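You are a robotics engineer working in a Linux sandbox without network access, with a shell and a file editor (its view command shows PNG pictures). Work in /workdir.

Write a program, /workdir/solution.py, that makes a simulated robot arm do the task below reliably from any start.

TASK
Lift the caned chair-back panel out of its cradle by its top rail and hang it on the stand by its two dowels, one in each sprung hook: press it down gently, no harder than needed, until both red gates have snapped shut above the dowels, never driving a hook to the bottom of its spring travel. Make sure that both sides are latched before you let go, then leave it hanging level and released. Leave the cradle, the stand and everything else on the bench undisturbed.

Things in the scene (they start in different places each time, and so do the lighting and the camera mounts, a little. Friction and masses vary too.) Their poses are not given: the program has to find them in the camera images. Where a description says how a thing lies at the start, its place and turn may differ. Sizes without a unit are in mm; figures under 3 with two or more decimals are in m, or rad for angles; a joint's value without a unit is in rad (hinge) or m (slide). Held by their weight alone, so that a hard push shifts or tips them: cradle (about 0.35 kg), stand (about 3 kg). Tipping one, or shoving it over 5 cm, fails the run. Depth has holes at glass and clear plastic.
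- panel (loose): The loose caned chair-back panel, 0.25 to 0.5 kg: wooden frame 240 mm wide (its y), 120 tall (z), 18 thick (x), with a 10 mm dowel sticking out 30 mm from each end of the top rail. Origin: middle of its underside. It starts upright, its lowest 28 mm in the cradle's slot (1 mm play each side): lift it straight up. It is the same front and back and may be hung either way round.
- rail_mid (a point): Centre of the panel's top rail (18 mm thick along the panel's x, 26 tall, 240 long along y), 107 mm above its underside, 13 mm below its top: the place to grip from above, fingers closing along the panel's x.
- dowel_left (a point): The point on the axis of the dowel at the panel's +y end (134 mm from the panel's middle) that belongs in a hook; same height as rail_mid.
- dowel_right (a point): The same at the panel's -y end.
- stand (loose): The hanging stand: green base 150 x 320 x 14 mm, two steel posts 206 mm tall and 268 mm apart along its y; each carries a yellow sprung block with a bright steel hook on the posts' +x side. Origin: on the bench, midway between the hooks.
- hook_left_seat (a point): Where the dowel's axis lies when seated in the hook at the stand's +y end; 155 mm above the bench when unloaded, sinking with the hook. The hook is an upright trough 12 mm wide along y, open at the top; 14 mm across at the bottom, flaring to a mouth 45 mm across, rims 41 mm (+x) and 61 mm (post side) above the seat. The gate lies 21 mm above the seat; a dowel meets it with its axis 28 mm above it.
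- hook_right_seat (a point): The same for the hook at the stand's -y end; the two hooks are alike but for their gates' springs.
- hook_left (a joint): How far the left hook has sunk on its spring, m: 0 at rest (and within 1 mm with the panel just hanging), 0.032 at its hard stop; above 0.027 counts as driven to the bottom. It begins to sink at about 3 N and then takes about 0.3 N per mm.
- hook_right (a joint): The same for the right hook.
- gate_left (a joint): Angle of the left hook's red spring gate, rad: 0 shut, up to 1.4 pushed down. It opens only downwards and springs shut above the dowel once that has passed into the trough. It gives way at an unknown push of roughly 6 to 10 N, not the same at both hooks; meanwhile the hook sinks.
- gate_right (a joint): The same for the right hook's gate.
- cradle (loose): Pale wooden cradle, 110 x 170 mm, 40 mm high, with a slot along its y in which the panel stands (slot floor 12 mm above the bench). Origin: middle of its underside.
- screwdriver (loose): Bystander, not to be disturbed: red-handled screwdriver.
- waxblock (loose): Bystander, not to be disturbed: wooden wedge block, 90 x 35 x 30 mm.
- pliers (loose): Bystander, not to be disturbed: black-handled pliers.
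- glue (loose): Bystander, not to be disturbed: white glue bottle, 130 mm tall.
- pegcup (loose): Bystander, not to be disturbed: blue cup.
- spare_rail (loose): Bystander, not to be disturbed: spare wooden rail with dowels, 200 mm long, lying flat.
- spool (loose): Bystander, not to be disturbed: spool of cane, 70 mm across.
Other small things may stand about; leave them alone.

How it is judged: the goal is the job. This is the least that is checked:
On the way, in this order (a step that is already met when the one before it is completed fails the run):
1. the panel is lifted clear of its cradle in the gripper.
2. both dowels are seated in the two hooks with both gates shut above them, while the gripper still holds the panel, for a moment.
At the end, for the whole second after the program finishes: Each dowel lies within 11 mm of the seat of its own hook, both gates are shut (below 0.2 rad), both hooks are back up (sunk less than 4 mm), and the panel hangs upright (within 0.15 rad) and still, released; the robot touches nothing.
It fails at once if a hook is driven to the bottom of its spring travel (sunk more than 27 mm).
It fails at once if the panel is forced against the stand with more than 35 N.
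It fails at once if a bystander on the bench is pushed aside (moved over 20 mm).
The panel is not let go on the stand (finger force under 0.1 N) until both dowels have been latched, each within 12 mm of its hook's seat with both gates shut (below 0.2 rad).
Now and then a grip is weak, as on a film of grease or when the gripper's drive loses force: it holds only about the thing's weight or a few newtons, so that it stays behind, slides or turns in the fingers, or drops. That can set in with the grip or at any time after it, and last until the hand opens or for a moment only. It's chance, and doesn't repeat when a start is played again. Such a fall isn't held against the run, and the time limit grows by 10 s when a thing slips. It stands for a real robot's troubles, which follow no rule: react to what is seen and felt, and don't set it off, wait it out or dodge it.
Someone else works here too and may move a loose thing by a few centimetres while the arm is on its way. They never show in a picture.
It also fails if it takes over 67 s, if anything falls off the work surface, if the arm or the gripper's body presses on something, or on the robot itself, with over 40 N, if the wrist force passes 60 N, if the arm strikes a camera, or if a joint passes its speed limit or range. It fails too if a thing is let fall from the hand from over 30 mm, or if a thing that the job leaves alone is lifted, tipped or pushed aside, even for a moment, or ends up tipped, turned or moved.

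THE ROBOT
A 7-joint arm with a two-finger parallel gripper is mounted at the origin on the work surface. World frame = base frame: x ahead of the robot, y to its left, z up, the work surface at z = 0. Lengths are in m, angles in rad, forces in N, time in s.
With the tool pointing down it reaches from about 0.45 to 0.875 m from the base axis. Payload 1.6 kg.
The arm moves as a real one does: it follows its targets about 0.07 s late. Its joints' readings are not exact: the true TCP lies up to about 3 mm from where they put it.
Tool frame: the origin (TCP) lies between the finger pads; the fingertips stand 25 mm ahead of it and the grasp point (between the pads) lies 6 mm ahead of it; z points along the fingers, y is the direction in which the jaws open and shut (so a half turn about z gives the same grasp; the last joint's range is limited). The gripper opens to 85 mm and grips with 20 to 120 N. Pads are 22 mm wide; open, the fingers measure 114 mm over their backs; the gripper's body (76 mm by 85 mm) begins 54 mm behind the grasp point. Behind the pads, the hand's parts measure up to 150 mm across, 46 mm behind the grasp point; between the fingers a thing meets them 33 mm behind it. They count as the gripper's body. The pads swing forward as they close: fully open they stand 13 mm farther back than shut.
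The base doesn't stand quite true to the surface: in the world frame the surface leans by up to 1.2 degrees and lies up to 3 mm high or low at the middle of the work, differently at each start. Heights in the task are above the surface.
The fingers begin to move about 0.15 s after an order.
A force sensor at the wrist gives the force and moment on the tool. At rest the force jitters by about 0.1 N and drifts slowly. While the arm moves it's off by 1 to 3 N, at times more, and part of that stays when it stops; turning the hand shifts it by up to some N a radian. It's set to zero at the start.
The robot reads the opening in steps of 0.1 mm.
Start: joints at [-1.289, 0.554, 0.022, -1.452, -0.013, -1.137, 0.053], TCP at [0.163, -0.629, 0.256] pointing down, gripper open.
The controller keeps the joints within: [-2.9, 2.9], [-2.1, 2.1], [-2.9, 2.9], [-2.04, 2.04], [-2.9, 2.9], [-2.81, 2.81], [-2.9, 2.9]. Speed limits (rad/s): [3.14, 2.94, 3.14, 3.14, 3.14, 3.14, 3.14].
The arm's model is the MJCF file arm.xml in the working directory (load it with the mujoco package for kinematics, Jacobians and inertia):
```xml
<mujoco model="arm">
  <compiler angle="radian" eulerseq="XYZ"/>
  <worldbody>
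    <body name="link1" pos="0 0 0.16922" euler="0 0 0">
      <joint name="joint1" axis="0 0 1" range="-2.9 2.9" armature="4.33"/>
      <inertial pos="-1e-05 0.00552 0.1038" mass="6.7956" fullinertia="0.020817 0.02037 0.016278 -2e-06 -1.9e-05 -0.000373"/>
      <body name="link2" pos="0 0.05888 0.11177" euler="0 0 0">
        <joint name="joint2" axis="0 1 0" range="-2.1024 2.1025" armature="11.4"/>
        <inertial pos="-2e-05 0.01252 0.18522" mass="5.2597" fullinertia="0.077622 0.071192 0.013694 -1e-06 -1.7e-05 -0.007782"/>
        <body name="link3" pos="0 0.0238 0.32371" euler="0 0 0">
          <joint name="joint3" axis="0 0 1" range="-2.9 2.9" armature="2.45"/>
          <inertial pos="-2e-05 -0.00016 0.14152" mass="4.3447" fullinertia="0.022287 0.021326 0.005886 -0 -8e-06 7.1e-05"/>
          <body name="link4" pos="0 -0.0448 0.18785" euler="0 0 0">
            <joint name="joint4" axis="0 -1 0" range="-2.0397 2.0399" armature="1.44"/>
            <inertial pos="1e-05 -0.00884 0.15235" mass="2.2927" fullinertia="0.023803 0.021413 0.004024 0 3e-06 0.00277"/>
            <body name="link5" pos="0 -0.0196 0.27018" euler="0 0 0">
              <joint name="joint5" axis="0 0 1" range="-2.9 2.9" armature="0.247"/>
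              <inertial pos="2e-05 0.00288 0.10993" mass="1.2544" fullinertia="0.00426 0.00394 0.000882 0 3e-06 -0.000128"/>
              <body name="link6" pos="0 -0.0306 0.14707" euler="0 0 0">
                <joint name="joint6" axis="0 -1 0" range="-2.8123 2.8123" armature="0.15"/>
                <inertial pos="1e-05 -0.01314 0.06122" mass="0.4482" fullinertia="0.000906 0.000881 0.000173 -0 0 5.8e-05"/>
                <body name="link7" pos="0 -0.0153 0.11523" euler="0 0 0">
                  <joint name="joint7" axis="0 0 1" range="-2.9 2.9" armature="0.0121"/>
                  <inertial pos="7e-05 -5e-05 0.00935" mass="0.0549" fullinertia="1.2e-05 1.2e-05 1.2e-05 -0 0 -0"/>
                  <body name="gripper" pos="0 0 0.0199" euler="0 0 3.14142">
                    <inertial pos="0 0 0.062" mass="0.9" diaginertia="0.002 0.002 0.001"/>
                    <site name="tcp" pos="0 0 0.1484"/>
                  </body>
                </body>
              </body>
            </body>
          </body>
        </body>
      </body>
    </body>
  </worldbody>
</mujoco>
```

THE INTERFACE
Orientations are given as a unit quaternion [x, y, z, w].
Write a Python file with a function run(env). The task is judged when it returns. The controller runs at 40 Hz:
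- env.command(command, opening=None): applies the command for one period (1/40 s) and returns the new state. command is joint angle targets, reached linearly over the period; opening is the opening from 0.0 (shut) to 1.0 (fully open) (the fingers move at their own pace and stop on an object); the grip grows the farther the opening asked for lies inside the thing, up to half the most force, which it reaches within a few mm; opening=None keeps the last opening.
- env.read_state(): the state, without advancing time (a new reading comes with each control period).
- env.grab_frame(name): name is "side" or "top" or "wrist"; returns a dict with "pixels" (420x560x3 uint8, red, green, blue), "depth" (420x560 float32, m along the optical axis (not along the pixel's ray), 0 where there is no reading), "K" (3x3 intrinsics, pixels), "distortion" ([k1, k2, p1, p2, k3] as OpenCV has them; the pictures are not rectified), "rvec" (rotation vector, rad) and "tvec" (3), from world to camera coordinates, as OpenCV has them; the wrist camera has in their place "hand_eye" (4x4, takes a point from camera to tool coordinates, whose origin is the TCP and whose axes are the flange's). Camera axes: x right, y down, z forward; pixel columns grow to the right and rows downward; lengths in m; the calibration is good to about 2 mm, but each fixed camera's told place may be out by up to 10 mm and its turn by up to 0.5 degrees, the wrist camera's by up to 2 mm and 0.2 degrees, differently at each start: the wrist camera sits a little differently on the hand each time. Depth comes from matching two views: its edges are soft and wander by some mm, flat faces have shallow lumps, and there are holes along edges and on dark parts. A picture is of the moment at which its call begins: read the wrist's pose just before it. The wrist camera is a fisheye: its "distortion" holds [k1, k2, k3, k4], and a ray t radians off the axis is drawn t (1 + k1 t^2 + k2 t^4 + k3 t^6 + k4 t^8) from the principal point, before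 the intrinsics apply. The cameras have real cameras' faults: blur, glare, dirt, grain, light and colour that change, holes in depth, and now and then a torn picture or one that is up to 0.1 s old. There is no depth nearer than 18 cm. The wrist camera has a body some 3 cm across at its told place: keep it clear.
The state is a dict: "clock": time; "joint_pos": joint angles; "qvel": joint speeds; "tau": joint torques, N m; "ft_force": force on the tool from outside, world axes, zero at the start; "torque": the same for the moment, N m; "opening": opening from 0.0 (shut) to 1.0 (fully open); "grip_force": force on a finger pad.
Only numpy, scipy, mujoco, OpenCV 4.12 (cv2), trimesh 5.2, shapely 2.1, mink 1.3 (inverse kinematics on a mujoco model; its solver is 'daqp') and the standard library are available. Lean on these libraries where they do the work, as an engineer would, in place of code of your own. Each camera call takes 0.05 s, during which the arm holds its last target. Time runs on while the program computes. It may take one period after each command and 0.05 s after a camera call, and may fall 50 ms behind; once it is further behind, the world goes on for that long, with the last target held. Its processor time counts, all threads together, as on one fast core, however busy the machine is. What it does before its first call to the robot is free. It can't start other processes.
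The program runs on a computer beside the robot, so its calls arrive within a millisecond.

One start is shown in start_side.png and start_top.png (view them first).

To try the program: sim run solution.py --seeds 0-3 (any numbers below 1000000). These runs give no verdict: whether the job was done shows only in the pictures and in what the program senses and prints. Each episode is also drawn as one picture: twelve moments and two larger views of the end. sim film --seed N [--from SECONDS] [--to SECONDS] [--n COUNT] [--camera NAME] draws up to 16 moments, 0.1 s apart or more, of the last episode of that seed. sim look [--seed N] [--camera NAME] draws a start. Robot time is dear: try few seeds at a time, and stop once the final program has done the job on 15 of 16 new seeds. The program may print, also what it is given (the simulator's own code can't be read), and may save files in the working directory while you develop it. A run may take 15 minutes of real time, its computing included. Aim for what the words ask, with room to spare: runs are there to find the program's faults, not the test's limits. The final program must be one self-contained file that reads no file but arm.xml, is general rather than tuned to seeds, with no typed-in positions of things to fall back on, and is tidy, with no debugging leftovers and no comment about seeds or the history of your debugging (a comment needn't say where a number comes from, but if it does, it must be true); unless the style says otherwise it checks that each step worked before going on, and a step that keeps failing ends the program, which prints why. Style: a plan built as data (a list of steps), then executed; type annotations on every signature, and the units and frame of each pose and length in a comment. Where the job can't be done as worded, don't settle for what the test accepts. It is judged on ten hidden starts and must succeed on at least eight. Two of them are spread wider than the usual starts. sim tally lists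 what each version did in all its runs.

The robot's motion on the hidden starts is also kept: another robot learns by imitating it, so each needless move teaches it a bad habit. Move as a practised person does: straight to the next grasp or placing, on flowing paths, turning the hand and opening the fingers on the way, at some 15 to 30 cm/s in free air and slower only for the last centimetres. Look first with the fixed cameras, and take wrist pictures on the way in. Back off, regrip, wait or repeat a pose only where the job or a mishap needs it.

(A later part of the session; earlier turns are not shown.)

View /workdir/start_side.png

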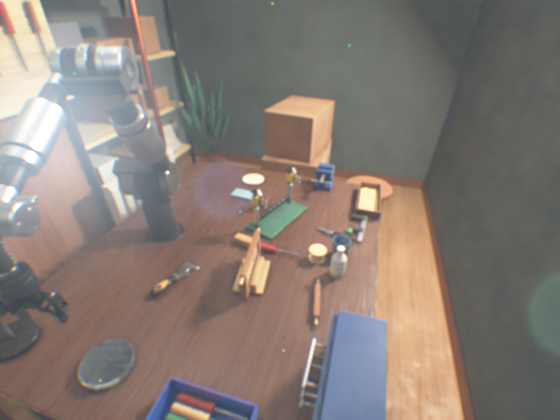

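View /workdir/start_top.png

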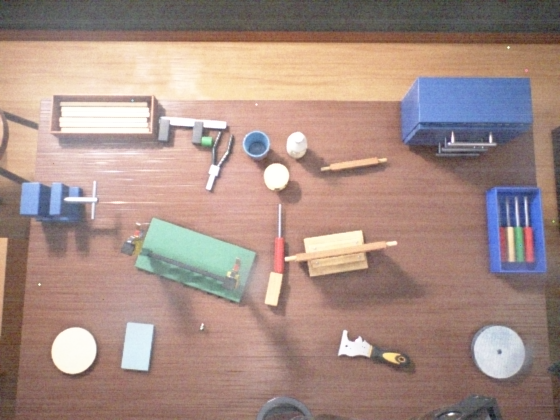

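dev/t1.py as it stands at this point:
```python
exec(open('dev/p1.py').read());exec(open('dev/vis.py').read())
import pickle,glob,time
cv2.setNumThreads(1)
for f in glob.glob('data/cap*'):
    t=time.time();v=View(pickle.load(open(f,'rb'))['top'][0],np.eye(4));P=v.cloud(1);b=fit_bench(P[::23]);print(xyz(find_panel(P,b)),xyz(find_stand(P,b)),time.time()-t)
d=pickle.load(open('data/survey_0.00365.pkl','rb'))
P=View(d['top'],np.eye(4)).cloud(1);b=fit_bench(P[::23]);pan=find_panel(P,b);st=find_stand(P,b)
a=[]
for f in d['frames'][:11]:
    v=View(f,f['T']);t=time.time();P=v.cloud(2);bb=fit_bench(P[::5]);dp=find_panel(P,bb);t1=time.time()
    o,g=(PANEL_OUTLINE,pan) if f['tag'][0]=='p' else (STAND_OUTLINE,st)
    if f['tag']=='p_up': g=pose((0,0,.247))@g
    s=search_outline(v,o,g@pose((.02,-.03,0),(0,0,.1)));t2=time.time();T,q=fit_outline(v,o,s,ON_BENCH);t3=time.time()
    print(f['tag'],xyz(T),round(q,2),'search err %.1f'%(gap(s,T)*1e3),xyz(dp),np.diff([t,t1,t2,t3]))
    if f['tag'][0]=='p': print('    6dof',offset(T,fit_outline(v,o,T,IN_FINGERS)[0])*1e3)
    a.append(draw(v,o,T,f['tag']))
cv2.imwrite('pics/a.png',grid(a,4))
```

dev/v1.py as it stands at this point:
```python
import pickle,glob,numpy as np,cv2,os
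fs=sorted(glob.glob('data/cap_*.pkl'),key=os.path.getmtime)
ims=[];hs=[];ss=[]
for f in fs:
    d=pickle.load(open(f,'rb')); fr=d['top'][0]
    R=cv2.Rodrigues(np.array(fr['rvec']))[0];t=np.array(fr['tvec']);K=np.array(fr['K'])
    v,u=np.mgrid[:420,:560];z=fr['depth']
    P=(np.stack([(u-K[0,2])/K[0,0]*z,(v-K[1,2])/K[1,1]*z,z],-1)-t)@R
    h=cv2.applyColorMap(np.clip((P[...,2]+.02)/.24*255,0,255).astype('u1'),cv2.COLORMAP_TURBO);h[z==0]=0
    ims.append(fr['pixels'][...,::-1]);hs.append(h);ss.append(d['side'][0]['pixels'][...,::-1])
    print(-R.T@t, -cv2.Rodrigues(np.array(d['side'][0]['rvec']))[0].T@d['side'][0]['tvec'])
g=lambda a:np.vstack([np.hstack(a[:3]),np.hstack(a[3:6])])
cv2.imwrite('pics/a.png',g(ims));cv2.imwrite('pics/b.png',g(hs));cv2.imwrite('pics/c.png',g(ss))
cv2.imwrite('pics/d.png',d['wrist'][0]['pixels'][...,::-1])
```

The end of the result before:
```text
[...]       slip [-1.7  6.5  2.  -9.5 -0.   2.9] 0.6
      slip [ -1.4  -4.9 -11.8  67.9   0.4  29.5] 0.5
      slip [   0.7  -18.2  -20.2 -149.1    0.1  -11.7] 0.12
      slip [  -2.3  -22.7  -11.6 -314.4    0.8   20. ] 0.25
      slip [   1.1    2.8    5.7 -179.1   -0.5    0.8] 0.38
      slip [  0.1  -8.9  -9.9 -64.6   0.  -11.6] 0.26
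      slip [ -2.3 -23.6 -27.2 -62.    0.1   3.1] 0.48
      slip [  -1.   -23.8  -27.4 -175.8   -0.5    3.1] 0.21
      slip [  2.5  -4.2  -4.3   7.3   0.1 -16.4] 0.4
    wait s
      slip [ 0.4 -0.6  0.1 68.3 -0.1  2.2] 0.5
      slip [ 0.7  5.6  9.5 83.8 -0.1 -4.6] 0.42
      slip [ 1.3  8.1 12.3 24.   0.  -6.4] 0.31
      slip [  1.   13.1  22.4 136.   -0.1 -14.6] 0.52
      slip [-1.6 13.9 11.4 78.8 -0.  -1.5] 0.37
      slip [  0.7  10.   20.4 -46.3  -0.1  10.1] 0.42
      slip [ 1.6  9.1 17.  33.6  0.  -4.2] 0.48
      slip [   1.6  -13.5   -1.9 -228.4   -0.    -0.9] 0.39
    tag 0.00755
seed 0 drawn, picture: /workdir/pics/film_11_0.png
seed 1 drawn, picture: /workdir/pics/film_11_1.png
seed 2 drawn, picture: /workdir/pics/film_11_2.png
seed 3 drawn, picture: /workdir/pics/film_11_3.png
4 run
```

```bash
cd /workdir; cat > dev/show.py <<'E'
import sys,pickle,os
exec(open('dev/p1.py').read());exec(open('dev/p2.py').read());exec(open('dev/vis.py').read())
_c=mink.Configuration(mujoco.MjModel.from_xml_path('arm.xml'))
def fk(q): _c.update(q);return _c.get_transform_frame_to_world('tcp','site').as_matrix()
def load(t):
    d=pickle.load(open(f'data/run_{t}.pkl','rb'));d['views']=[View(f,fk(f['state']['joint_pos'])) for f in d['frames']];return d
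if __name__=='__main__':
  a=[]
  for t in sys.argv[1:]:
    d=load(t);print(t)
    for s in d['sight']:
        last=[x for x in d['sight'] if x['kind']==s['kind']][-1]['pose']
        print(s['i'],'%.2f'%d['frames'][s['i']]['state']['clock'],s['kind'],(offset(last,s['tool'])[:3]*1e3).round(),None if s['seen'] is None else (offset(last,s['seen'])*1e3).round(1),s['sure'])
    W=[i for i,v in enumerate(d['views']) if v.fisheye]
    for k in np.linspace(0,len(W)-1,16).astype(int):
        i=W[k];im=d['views'][i].pixels[50:270,180:390,::-1].copy();cv2.putText(im,'%d %.1f'%(i,d['frames'][i]['state']['clock']),(2,13),0,.5,(255,0,0),2);a.append(im)
  cv2.imwrite('pics/a.png',grid(a,8))
E
python dev/show.py 0.00365 0.03023 -0.01047 0.00755
python - <<'E'
import pickle,numpy as np
np.set_printoptions(precision=2,suppress=True,linewidth=170)
for t in('0.00365','-0.01047'):
    print(t)
    for p in pickle.load(open(f'data/run_{t}.pkl','rb'))['press'][::3]:
        print('%.2f z%6.1f x%5.1f yaw%5.1f'%(p[0],*p[1:4]*1e3),'L%5.1f R%5.1f'%(p[6]/2+p[7]/.268,p[6]/2-p[7]/.268),p[4:7].round(1),p[7:10],round(p[10]))
E
```

View /workdir/pics/a.png

```text
0.00365
1 2.17 sight_panel [-46. -95. 289.] [-5.4 -0.7 -0.1 -0.6  0.3 64. ] False
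2 2.42 sight_panel [-23. -45. 278.] [-0.6 -0.4 -0.2 -0.5  0.4 11.3] False
3 2.75 sight_panel [ -2.  -3. 241.] [ 0.4  0.6 -0.1 -0.4 -0.2 -3.6] True
4 2.83 sight_panel [ -1.  -1. 230.] [ 0.3 -0.3  0.   0.1  0.1  0.1] True
5 3.08 sight_panel [  0.  -0. 214.] [-0.3  0.   0.   0.1  0.   1.1] True
15 6.75 sight_stand [ -71. -186.  375.] None False
16 7.00 sight_stand [ -48. -127.  374.] None False
17 7.25 sight_stand [-28. -76. 370.] [ 2.3 -3.4 -0.6 -0.1 -0.  -0.3] False
18 7.50 sight_stand [-11. -34. 363.] [ 6.5  8.3 -3.   0.  -1.8 14.7] False
19 7.67 sight_stand [ -1. -10. 353.] [ 1.5 -2.4 -0.7  0.7 -0.1 -2.8] True
20 7.75 sight_stand [  2.  -1. 348.] None True
21 8.00 sight_stand [  7.  10. 334.] [ 0.7 -0.8 -0.5  0.6 -0.3 -4.3] True
22 8.25 sight_stand [  4.   7. 295.] [ 0.7 -0.9 -0.5  0.3  0.1 -3.8] True
23 8.50 sight_stand [  3.   5. 258.] [-0.  -1.3 -0.4 -0.3  0.2  6.4] True
24 8.75 sight_stand [  2.   2. 231.] None True
25 9.50 sight_stand [  1.   0. 208.] [ 0.2 -0.5 -0.2  0.5 -0.2  0.6] True
26 12.60 sight_stand [  1.   0. 153.] [-0.1  0.1  0.1  0.   0.1 -0.8] True
27 14.03 sight_stand [  0.   1. 174.] [-0.   0.1  0.  -0.2  0.   0.3] True
0.03023
1 3.48 sight_panel [ -27. -105.  288.] [ -0.2  -1.   -0.4  -0.4  -0.1 -14.2] False
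2 3.73 sight_panel [-15. -52. 275.] [ 0.2 -1.  -0.4 -0.5 -0.2 12.4] True
3 3.98 sight_panel [ -3. -16. 249.] [-0.4 -0.6 -0.1  0.2 -0.1 -0.7] True
4 4.22 sight_panel [  0.   0. 213.] [ 0.2  0.8  0.2  0.   0.1 -3.6] True
16 8.40 sight_stand [-50. 230. 376.] [ 1.3 -4.2 -1.8  0.1  0.1 -0.1] False
17 8.65 sight_stand [-35. 159. 375.] [ 2.  -6.4 -1.7 -0.  -0.   3.6] True
18 8.90 sight_stand [-18.  91. 368.] [-5.   2.9 -1.6 -0.2  0.3  6.2] False
19 9.15 sight_stand [-10.  43. 363.] [ 1.   5.1 -1.6  0.2 -0.2 -0.3] False
20 9.40 sight_stand [ -4.  10. 351.] [ 1.1 -1.7 -1.4 -0.4 -0.4  1.4] False
21 9.55 sight_stand [ -2.   8. 345.] [ 1.  -0.6 -1.4 -0.8 -0.2  1.2] True
22 9.62 sight_stand [ -2.   8. 344.] [-2.2 -1.7 -1.3  0.1  0.  25.9] False
23 9.88 sight_stand [ -2.   7. 336.] [-0.4 -1.3 -1.2  0.  -0.  16.1] True
24 10.12 sight_stand [ -3.   5. 295.] None True
25 10.38 sight_stand [ -3.   4. 258.] [ 0.5 -0.6 -0.5 -0.1 -0.2 -0.3] True
26 10.62 sight_stand [ -3.   2. 231.] [ 0.4 -0.2 -0.3 -0.1  0.2  0.9] True
27 11.38 sight_stand [ -3.   2. 208.] None True
28 14.47 sight_stand [ -3.   2. 152.] [-0.4  0.3  0.4  0.1 -0.1 -0.5] True
29 16.35 sight_stand [ -3.   2. 184.] [ -0.4   7.8   0.1  -0.3  -0.  -21.8] False
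-0.01047
1 1.55 sight_panel [-47. -87. 295.] [-1.1 -0.7  0.  -0.6 -0.3  6.7] False
2 1.80 sight_panel [-20. -39. 286.] [-0.8 -1.4  0.1 -0.3  0.  12.6] True
3 2.05 sight_panel [ -5.  -7. 254.] [ 0.2  1.2  0.1 -0.1 -0.2 -2.3] True
4 2.30 sight_panel [ -1.  -0. 214.] [ 0.1 -0.3 -0.1  0.2  0.1 -2.6] True
16 6.47 sight_stand [  46. -207.  380.] None False
17 6.72 sight_stand [  37. -144.  378.] [ 18.6 -21.3   0.6  -0.7  -1.5   1.2] False
18 6.97 sight_stand [ 28. -92. 372.] [ 18.  -19.8   0.4  -0.1  -1.1   5.8] True
19 7.22 sight_stand [ 21. -49. 362.] [ 17.9 -18.9   0.6  -0.2  -1.    1.9] True
20 7.30 sight_stand [ 19. -37. 358.] [ 17.9 -17.6   0.7   0.3  -1.    2.9] True
21 7.55 sight_stand [ 18. -19. 339.] [ 17.9 -17.3   0.6  -0.1  -0.5   2.3] True
22 7.80 sight_stand [ 17. -19. 298.] [ 17.9 -16.6   0.4  -0.1  -0.7   2.2] True
23 8.05 sight_stand [ 17. -18. 260.] [ 18.  -11.4   0.3   0.1  -0.5   1.9] False
24 8.30 sight_stand [ 17. -17. 233.] [ 18.  -16.7   0.2   0.3  -0.4   2.3] True
25 9.05 sight_stand [ 17. -16. 209.] [ 0.3  7.5  0.1  0.  -0.5  0.6] False
26 12.15 sight_stand [  1. -15. 153.] [ 0.2 -1.  -0.   0.6 -0.4  1.8] False
27 13.57 sight_stand [  0. -16. 174.] [-0.1  0.5  0.  -0.3  0.2 -0.9] True
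0.00755
1 3.30 sight_panel [ -24. -124.  283.] [-0.4 -0.2  0.2 -0.5 -0.8  6.4] False
2 3.55 sight_panel [-13. -65. 271.] [ 0.1 -0.6  0.2 -0.1 -0.1 12.9] True
3 3.80 sight_panel [ -4. -16. 251.] [ 0.7 -0.6 -0.1 -0.3 -0.4 -5.3] True
4 4.05 sight_panel [ -0.   0. 213.] [-0.5  0.6 -0.   0.2  0.3 -0.8] True
15 7.97 sight_stand [ 32. 220. 376.] [  9.2 -27.9   0.1   0.4  -0.3  -3.8] False
16 8.22 sight_stand [ 25. 153. 375.] [  9.3 -27.1   0.2   0.7  -0.1  -0.3] True
17 8.47 sight_stand [ 20.  96. 372.] [  9.2 -27.4   0.3  -0.2  -0.2   1.2] True
18 8.72 sight_stand [ 14.  47. 367.] [  9.3 -21.3   0.3  -0.3   0.3   0.7] False
19 8.97 sight_stand [  9.  10. 356.] [  8.7 -27.6  -2.4   0.2   0.2   1.3] True
20 9.05 sight_stand [  8.   3. 351.] [  9.3 -24.7   0.4  -0.5   0.1   0.8] True
21 9.30 sight_stand [  9.  -2. 337.] [  9.3 -24.2   0.3  -0.8   0.5   0.5] True
22 9.55 sight_stand [  8.  -1. 297.] [ 0.4  9.   0.2 -0.4 -0.2 -1.2] False
23 9.80 sight_stand [  8.  -0. 260.] [ 0.4  5.1  0.1 -0.3 -0.  -2.7] True
24 10.05 sight_stand [  5.  11. 231.] None True
25 10.82 sight_stand [ -0.  32. 209.] [ 0.1 -0.3  0.  -0.2  0.1  0.3] False
26 13.93 sight_stand [ -0.  32. 153.] [-0.   0.3 -0.   0.5 -0.1  0.4] True
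27 15.80 sight_stand [ -0.  32. 185.] [ 0.  -0.1  0.  -0.3  0.1 -0.4] True
0.00365
9.57 z  49.8 x  0.0 yaw  0.0 L -0.0 R  0.0 [-0.  0. -0.] [-0.01 -0.01 -0.01] 59
9.65 z  49.7 x  0.0 yaw  0.0 L  0.2 R  0.2 [ 0.2 -0.1  0.3] [-0.    0.03 -0.  ] 59
9.72 z  48.9 x  0.0 yaw  0.0 L  0.2 R  0.1 [-0.  -0.2  0.3] [0.02 0.   0.  ] 59
9.80 z  47.4 x  0.0 yaw  0.0 L  0.1 R -0.0 [-0.1 -0.2  0.1] [ 0.02 -0.01 -0.  ] 59
9.88 z  45.6 x  0.0 yaw  0.0 L  0.1 R  0.0 [ 0.1 -0.1  0.1] [ 0.01  0.02 -0.01] 59
9.95 z  43.9 x  0.0 yaw  0.0 L -0.1 R  0.0 [-0.1  0.1 -0.1] [-0.02 -0.01  0.  ] 59
10.03 z  42.2 x  0.0 yaw  0.0 L -0.1 R  0.0 [-0.2  0.1 -0.1] [-0.02 -0.02  0.01] 59
10.10 z  40.7 x  0.0 yaw  0.0 L -0.1 R  0.0 [-0.1  0.2 -0.1] [-0.02 -0.02  0.  ] 59
10.18 z  39.2 x  0.0 yaw  0.0 L -0.2 R  0.0 [ 0.1  0.3 -0.2] [-0.03  0.01 -0.01] 59
10.25 z  37.7 x  0.0 yaw  0.0 L -0.1 R  0.1 [-0.2  0.2 -0. ] [-0.03 -0.03  0.01] 59
10.32 z  36.2 x  0.0 yaw  0.0 L  0.1 R -0.1 [-0.1 -0.2  0.1] [ 0.03 -0.02 -0.  ] 59
10.40 z  34.7 x  0.0 yaw  0.0 L  0.0 R -0.1 [-0.  -0.2 -0.1] [ 0.02 -0.01 -0.  ] 59
10.47 z  33.2 x  0.0 yaw  0.0 L -0.1 R  0.0 [ 0.   0.1 -0.1] [-0.01  0.01 -0.  ] 59
10.55 z  31.7 x  0.0 yaw  0.0 L  0.0 R  0.1 [-0.   0.   0.1] [-0.    0.01 -0.  ] 59
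10.62 z  30.2 x  0.0 yaw  0.0 L  0.1 R  0.0 [ 0.  -0.1  0.1] [ 0.01 -0.    0.  ] 59
10.70 z  28.7 x  0.0 yaw  0.0 L  0.2 R  0.1 [ 0.1 -0.2  0.2] [0.02 0.02 0.01] 59
10.78 z  27.4 x -0.0 yaw  0.0 L  1.6 R  1.6 [-0.8 -0.   3.2] [ 0.   -0.    0.01] 59
10.85 z  26.5 x -0.2 yaw  0.0 L  3.6 R  3.4 [-2.5 -0.3  7.1] [0.02 0.04 0.03] 60
10.93 z  25.2 x -0.5 yaw  0.0 L  4.0 R  4.0 [-2.1 -0.6  8. ] [-0.    0.06  0.01] 60
11.00 z  23.7 x -0.6 yaw  0.0 L  4.2 R  4.4 [-1.2 -1.4  8.6] [-0.03  0.04 -0.02] 60
11.07 z  22.2 x -0.7 yaw  0.0 L  4.4 R  4.9 [-0.5 -1.8  9.3] [-0.08  0.04 -0.04] 60
11.15 z  20.7 x -0.7 yaw  0.0 L  4.7 R  5.0 [-0.5 -2.2  9.8] [-0.04  0.   -0.03] 60
11.22 z  19.2 x -0.7 yaw  0.0 L  4.7 R  5.5 [-0.8 -1.8 10.2] [-0.1  -0.02 -0.02] 60
11.30 z  17.7 x -0.7 yaw  0.0 L  5.2 R  5.8 [-0.8 -1.8 11. ] [-0.09  0.   -0.02] 60
11.38 z  16.3 x -0.7 yaw -0.0 L  5.4 R  6.0 [-0.8 -1.6 11.4] [-0.08 -0.01 -0.07] 60
11.45 z  15.0 x -0.7 yaw -0.2 L  5.6 R  6.1 [-0.2 -1.5 11.7] [-0.06  0.01 -0.1 ] 60
11.53 z  13.6 x -0.7 yaw -0.8 L  5.4 R  6.2 [ 0.5 -0.9 11.6] [-0.11  0.01 -0.15] 60
11.60 z  12.3 x -0.7 yaw -1.5 L  5.6 R  6.6 [ 1.1 -0.6 12.2] [-0.14  0.01 -0.15] 60
11.68 z  10.9 x -0.6 yaw -2.1 L  5.6 R  6.9 [ 1.5 -0.4 12.5] [-0.17 -0.03 -0.12] 60
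11.75 z   9.4 x -0.4 yaw -2.4 L  5.6 R  6.8 [ 1.8 -0.4 12.4] [-0.16 -0.02 -0.08] 60
11.82 z   8.0 x -0.2 yaw -2.4 L  5.5 R  6.8 [ 1.8 -0.2 12.3] [-0.17 -0.01 -0.01] 60
11.90 z   6.4 x -0.1 yaw -2.4 L  5.1 R  6.7 [ 1.3 -0.  11.8] [-0.21 -0.03 -0.02] 60
11.97 z   4.7 x  0.1 yaw -2.4 L  2.8 R  6.5 [2.2 0.2 9.2] [-0.49  0.02 -0.03] 60
12.05 z   2.5 x  0.3 yaw -1.5 L  0.0 R  6.1 [ 1.8 -0.1  6.2] [-0.82 -0.04  0.27] 60
12.12 z   0.5 x  0.5 yaw  0.3 L  1.4 R  4.9 [ 2.4 -0.3  6.4] [-0.47 -0.03  0.28] 60
12.20 z  -1.4 x  0.6 yaw  0.9 L  3.8 R  1.4 [0.5 0.4 5.2] [ 0.31  0.04 -0.05] 60
12.28 z  -2.8 x  0.6 yaw  0.8 L  4.0 R  4.1 [-0.2  0.7  8.1] [-0.02  0.01 -0.09] 60
12.35 z  -4.1 x  0.6 yaw  0.4 L  4.3 R  4.5 [-0.6  0.7  8.8] [-0.02  0.01 -0.11] 60
12.43 z  -5.4 x  0.6 yaw  0.1 L  4.6 R  4.8 [-0.9  0.8  9.3] [-0.03  0.01 -0.1 ] 60
12.50 z  -6.0 x  0.6 yaw -0.2 L  4.7 R  4.7 [-0.6  0.7  9.3] [ 0.  -0.  -0.1] 60
12.57 z  -6.0 x  0.6 yaw -0.4 L  4.6 R  4.7 [-0.4  0.1  9.3] [-0.01  0.01 -0.06] 60
12.70 z  -6.0 x  0.6 yaw -0.4 L  4.6 R  4.7 [-0.2  0.   9.3] [-0.01  0.02 -0.06] 60
12.78 z  -6.0 x  0.6 yaw -0.4 L  4.5 R  4.7 [-0.2 -0.1  9.3] [-0.02  0.   -0.06] 60
12.85 z  -5.4 x  0.7 yaw -0.4 L  3.9 R  4.1 [1.8 0.2 8.1] [-0.03 -0.04 -0.03] 60
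12.93 z  -3.9 x  0.9 yaw -0.4 L  3.3 R  3.6 [1.4 0.  6.9] [-0.03 -0.04 -0.01] 60
13.00 z  -2.0 x  1.0 yaw -0.4 L  3.0 R  3.0 [ 1.2 -0.7  6. ] [ 0.01 -0.03 -0.01] 60
13.07 z  -0.3 x  1.0 yaw -0.4 L  2.6 R  2.3 [ 0.9 -1.1  4.9] [ 0.03 -0.03  0.  ] 59
13.15 z   0.8 x  1.0 yaw -0.4 L -0.2 R  0.0 [-0.1  0.2 -0.1] [-0.02 -0.01  0.01] 59
13.22 z   2.1 x  1.0 yaw -0.4 L -0.1 R -0.1 [-0.2  0.1 -0.1] [-0.   -0.   -0.02] 59
13.30 z   4.0 x  1.0 yaw -0.4 L -0.2 R -0.1 [-0.1  0.1 -0.4] [-0.01 -0.01 -0.01] 59
13.38 z   6.0 x  1.0 yaw -0.4 L  0.0 R -0.1 [ 0.  -0.2 -0.1] [0.02 0.01 0.  ] 59
13.45 z   7.8 x  1.0 yaw -0.4 L -0.1 R  0.1 [-0.   0.1 -0. ] [-0.02  0.    0.  ] 59
13.53 z   9.5 x  1.0 yaw -0.4 L -0.1 R  0.0 [-0.3  0.2 -0.1] [-0.03 -0.03  0.01] 59
13.60 z  11.1 x  1.0 yaw -0.4 L -0.2 R -0.1 [-0.1  0.1 -0.2] [-0.02 -0.01  0.  ] 59
13.68 z  12.6 x  1.0 yaw -0.4 L -0.1 R -0.2 [-0.2 -0.  -0.3] [ 0.01 -0.03 -0.01] 59
13.75 z  14.2 x  1.0 yaw -0.4 L -0.1 R -0.1 [-0.2 -0.  -0.2] [-0.   -0.04 -0.  ] 59
13.82 z  14.8 x  1.0 yaw -0.4 L -6.1 R -6.5 [  0.3   0.5 -12.6] [ 0.05 -0.03 -0.02] 59
13.90 z  14.8 x  1.0 yaw -0.4 L -6.8 R -7.2 [  0.9   0.9 -14. ] [ 0.05 -0.03 -0.05] 59
13.97 z  14.8 x  1.1 yaw -0.5 L -6.8 R -7.2 [  1.2   1.  -14. ] [ 0.06 -0.03 -0.07] 59
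14.10 z  14.9 x  1.2 yaw -0.5 L -8.1 R -8.4 [  1.2   0.9 -16.5] [ 0.04 -0.03 -0.05] 59
14.18 z  14.9 x  1.2 yaw -0.5 L -9.1 R -9.4 [  0.6   1.2 -18.4] [ 0.04 -0.03 -0.05] 59
14.25 z  14.7 x  1.0 yaw -0.5 L -4.9 R -5.0 [-3.6  0.9 -9.8] [ 0.01  0.07 -0.04] 61
14.32 z  14.2 x  0.6 yaw -0.5 L -1.6 R -1.2 [-2.  -0.1 -2.8] [-0.06  0.05 -0.05] 62
14.40 z  12.6 x  0.2 yaw -0.9 L  0.6 R  0.6 [-3.9 -0.2  1.2] [ 0.01  0.07 -0.11] 61
14.47 z   9.9 x -0.2 yaw -1.0 L  0.1 R  0.2 [-1.9  0.   0.3] [-0.02  0.03 -0.07] 61
14.55 z   7.0 x -0.2 yaw -1.0 L -0.0 R  0.3 [-0.   0.2  0.3] [-0.04  0.03 -0.02] 61
-0.01047
9.12 z  49.9 x  0.0 yaw  0.0 L  0.1 R -0.0 [-0.  -0.1  0. ] [ 0.01 -0.01 -0.01] 59
9.20 z  49.8 x  0.0 yaw  0.0 L  0.1 R  0.0 [0.  0.  0.1] [0.   0.01 0.01] 59
9.28 z  49.0 x  0.0 yaw  0.0 L -0.0 R  0.0 [0.2 0.1 0. ] [-0.01  0.02  0.01] 59
9.35 z  47.4 x  0.0 yaw  0.0 L  0.0 R  0.0 [0.1 0.  0.1] [0.   0.02 0.02] 59
9.43 z  45.7 x -0.0 yaw  0.0 L  1.1 R  2.5 [-1.   0.2  3.5] [-0.19  0.01  0.02] 60
9.50 z  44.3 x -0.3 yaw  0.6 L  3.4 R  3.9 [-3.1 -0.3  7.2] [-0.07  0.08  0.19] 60
9.57 z  42.8 x -0.8 yaw  2.2 L  3.5 R  4.1 [-3.7 -0.6  7.6] [-0.08  0.06  0.31] 60
9.65 z  41.2 x -1.3 yaw  4.2 L  3.8 R  4.5 [-4.1 -0.5  8.4] [-0.09  0.09  0.31] 60
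9.72 z  39.6 x -1.8 yaw  5.8 L  4.0 R  5.0 [-4.6  0.1  9. ] [-0.14  0.11  0.25] 60
9.80 z  37.9 x -2.5 yaw  6.8 L  4.1 R  5.1 [-5.8  0.   9.2] [-0.13  0.15  0.15] 60
9.88 z  36.2 x -3.3 yaw  6.8 L  4.1 R  4.8 [-7.4  0.1  8.9] [-0.09  0.18 -0.06] 60
9.95 z  34.6 x -4.0 yaw  6.6 L  4.2 R  4.9 [-7.9 -0.2  9.1] [-0.1   0.16 -0.09] 60
10.03 z  33.1 x -4.8 yaw  6.4 L  4.4 R  5.2 [-8.  -0.1  9.6] [-0.1   0.19 -0.08] 60
10.10 z  31.6 x -5.5 yaw  6.2 L  4.5 R  5.3 [-8.1 -0.1  9.8] [-0.11  0.19 -0.09] 60
10.18 z  30.1 x -6.3 yaw  6.1 L  4.5 R  5.2 [-8.2 -0.1  9.7] [-0.09  0.18 -0.07] 60
10.25 z  28.6 x -7.0 yaw  5.9 L  4.7 R  5.3 [-8.5 -0.2 10. ] [-0.08  0.2  -0.07] 60
10.32 z  27.2 x -7.8 yaw  5.8 L  4.6 R  5.4 [-8.5 -0.1 10. ] [-0.1   0.21 -0.07] 60
10.40 z  25.7 x -8.5 yaw  5.7 L  4.8 R  5.6 [-8.9 -0.1 10.3] [-0.11  0.18 -0.08] 60
10.47 z  24.2 x -9.3 yaw  5.6 L  4.9 R  5.6 [-9.  -0.  10.5] [-0.09  0.19 -0.07] 60
10.55 z  22.7 x-10.0 yaw  5.5 L  4.9 R  5.8 [-9.2  0.  10.7] [-0.12  0.18 -0.07] 60
10.62 z  21.2 x-10.8 yaw  5.3 L  5.2 R  5.8 [-9.1 -0.1 11. ] [-0.08  0.2  -0.1 ] 60
10.70 z  19.8 x-11.5 yaw  4.1 L  5.4 R  6.0 [-7.6 -1.  11.5] [-0.08  0.21 -0.28] 60
10.78 z  18.4 x-12.3 yaw  1.8 L  5.7 R  6.2 [-7.  -1.1 11.9] [-0.07  0.18 -0.39] 60
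10.85 z  17.0 x-13.0 yaw -0.8 L  6.5 R  6.2 [-6.2 -1.8 12.7] [ 0.03  0.13 -0.41] 61
10.93 z  15.8 x-13.6 yaw -2.8 L  6.6 R  7.0 [-3.9 -3.  13.7] [-0.05  0.07 -0.27] 61
11.00 z  14.6 x-14.0 yaw -3.7 L  6.9 R  7.4 [-2.6 -3.2 14.3] [-0.07  0.08 -0.14] 61
11.07 z  13.3 x-14.2 yaw -4.0 L  7.3 R  7.8 [-2.5 -2.8 15.1] [-0.07  0.05 -0.08] 61
11.15 z  11.9 x-14.5 yaw -4.0 L  7.5 R  8.2 [-2.6 -2.6 15.7] [-0.1   0.03  0.01] 61
11.22 z  10.5 x-14.8 yaw -4.0 L  7.8 R  8.6 [-2.7 -2.  16.4] [-0.11  0.04  0.06] 61
11.30 z   9.1 x-15.2 yaw -3.8 L  8.0 R  8.9 [-3.2 -1.3 16.9] [-0.11  0.02  0.1 ] 61
11.38 z   7.6 x-15.6 yaw -3.0 L  7.8 R  8.8 [-3.9 -0.8 16.6] [-0.14  0.04  0.2 ] 61
11.45 z   6.0 x-16.0 yaw -2.0 L  6.6 R  8.9 [-2.7 -0.3 15.4] [-0.31  0.06  0.1 ] 61
11.53 z   4.4 x-16.5 yaw -2.3 L  6.6 R  8.1 [-3.7  0.2 14.8] [-0.2   0.06 -0.17] 61
11.60 z   2.9 x-16.6 yaw -3.5 L  5.3 R  7.4 [-0.5 -0.3 12.6] [-0.28  0.05 -0.19] 60
11.68 z   1.2 x-16.6 yaw -4.2 L  0.9 R  7.2 [0.3 0.8 8.1] [-0.85  0.02 -0.11] 60
11.75 z  -0.5 x-16.6 yaw -4.2 L  3.6 R  6.5 [ 0.1 -0.5 10.1] [-0.4   0.    0.07] 60
11.82 z  -2.2 x-16.6 yaw -4.1 L  3.1 R  2.6 [ 0.1 -0.7  5.7] [ 0.07 -0.02  0.05] 61
11.90 z  -3.9 x-16.7 yaw -4.1 L  4.5 R  4.6 [0.  0.8 9. ] [-0.01  0.04  0.02] 60
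11.97 z  -5.2 x-16.7 yaw -4.1 L  4.9 R  4.8 [0.7 0.2 9.7] [ 0.   -0.01  0.  ] 60
12.05 z  -5.8 x-16.6 yaw -4.1 L  4.6 R  4.6 [0.8 0.4 9.2] [ 0.01 -0.02  0.01] 60
12.12 z  -5.8 x-16.6 yaw -4.1 L  4.6 R  4.7 [0.8 0.3 9.3] [-0.   -0.    0.01] 60
12.25 z  -5.8 x-16.6 yaw -4.1 L  4.7 R  4.7 [0.8 0.4 9.3] [ 0.   -0.01  0.02] 60
12.32 z  -5.8 x-16.5 yaw -4.1 L  4.6 R  4.5 [0.9 0.5 9.1] [ 0.01 -0.02  0.02] 60
12.40 z  -5.0 x-16.3 yaw -4.1 L  4.1 R  3.8 [1.9 1.3 7.9] [ 0.04 -0.05  0.  ] 60
12.47 z  -3.5 x-16.2 yaw -4.1 L  3.5 R  3.3 [1.4 1.1 6.8] [ 0.02 -0.05  0.  ] 60
12.55 z  -1.8 x-16.1 yaw -4.1 L  3.1 R  2.5 [1.4 0.5 5.7] [ 0.08 -0.02 -0.02] 60
12.62 z  -0.0 x-16.0 yaw -4.1 L  1.6 R  1.1 [1.  0.7 2.7] [ 0.06 -0.02 -0.02] 59
12.70 z   1.1 x-16.0 yaw -4.1 L  0.1 R -0.1 [-0.4 -0.2  0. ] [ 0.02 -0.02 -0.01] 59
12.78 z   2.6 x-16.0 yaw -4.1 L  0.0 R  0.1 [0.2 0.  0.1] [-0.01  0.04  0.  ] 59
12.85 z   4.4 x-16.0 yaw -4.1 L -0.1 R  0.2 [-0.   0.4  0.1] [-0.05 -0.01  0.01] 59
12.93 z   6.2 x-16.0 yaw -4.1 L -0.1 R  0.2 [-0.2  0.3  0.1] [-0.04 -0.05  0.01] 59
13.00 z   8.0 x-16.0 yaw -4.1 L  0.1 R -0.0 [-0.  -0.1  0. ] [ 0.01 -0.    0.  ] 59
13.07 z   9.6 x-16.0 yaw -4.1 L -0.1 R  0.2 [-0.1  0.3  0.1] [-0.04 -0.01  0.01] 59
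13.15 z  11.1 x-16.0 yaw -4.1 L -0.1 R  0.2 [0.  0.3 0.1] [-0.04  0.    0.01] 59
13.22 z  12.7 x-16.0 yaw -4.1 L -0.1 R -0.0 [-0.1  0.  -0.1] [-0.01 -0.01  0.  ] 59
13.30 z  14.2 x-16.0 yaw -4.1 L -0.4 R -0.0 [-0.1  0.3 -0.4] [-0.05 -0.02  0.01] 59
13.38 z  14.8 x-16.0 yaw -4.1 L -8.9 R -9.1 [  1.1   2.1 -18. ] [ 0.04 -0.03  0.06] 59
13.45 z  14.9 x-15.9 yaw -4.1 L -8.9 R -9.7 [  1.1   1.7 -18.6] [ 0.12 -0.03 -0.05] 59
13.53 z  14.9 x-15.8 yaw -4.2 L -9.2 R-10.3 [  1.    2.3 -19.5] [ 0.14 -0.03 -0.09] 59
13.65 z  15.0 x-15.8 yaw -4.6 L -9.8 R-11.1 [  0.   2. -21.] [ 0.17 -0.03 -0.11] 59
13.72 z  15.0 x-15.8 yaw -5.0 L-10.3 R-11.6 [ -0.6   1.7 -21.8] [ 0.17 -0.01 -0.1 ] 59
13.80 z  14.6 x-15.9 yaw -5.0 L -5.8 R -6.1 [ -1.7  -1.9 -11.9] [ 0.04  0.06 -0.05] 61
13.88 z  13.8 x-16.2 yaw -5.0 L  0.1 R  0.4 [-3.  -0.6  0.5] [-0.03  0.11 -0.05] 62
13.95 z  11.9 x-16.9 yaw -5.4 L  0.7 R  1.1 [-4.7  0.2  1.8] [-0.06  0.13 -0.1 ] 62
14.03 z   9.1 x-17.3 yaw -5.5 L  0.4 R  0.4 [-2.9  0.2  0.8] [-0.01  0.03 -0.04] 62
14.10 z   6.3 x-17.5 yaw -5.5 L  0.1 R  0.3 [-0.8  0.1  0.4] [-0.04  0.03 -0.04] 62
```

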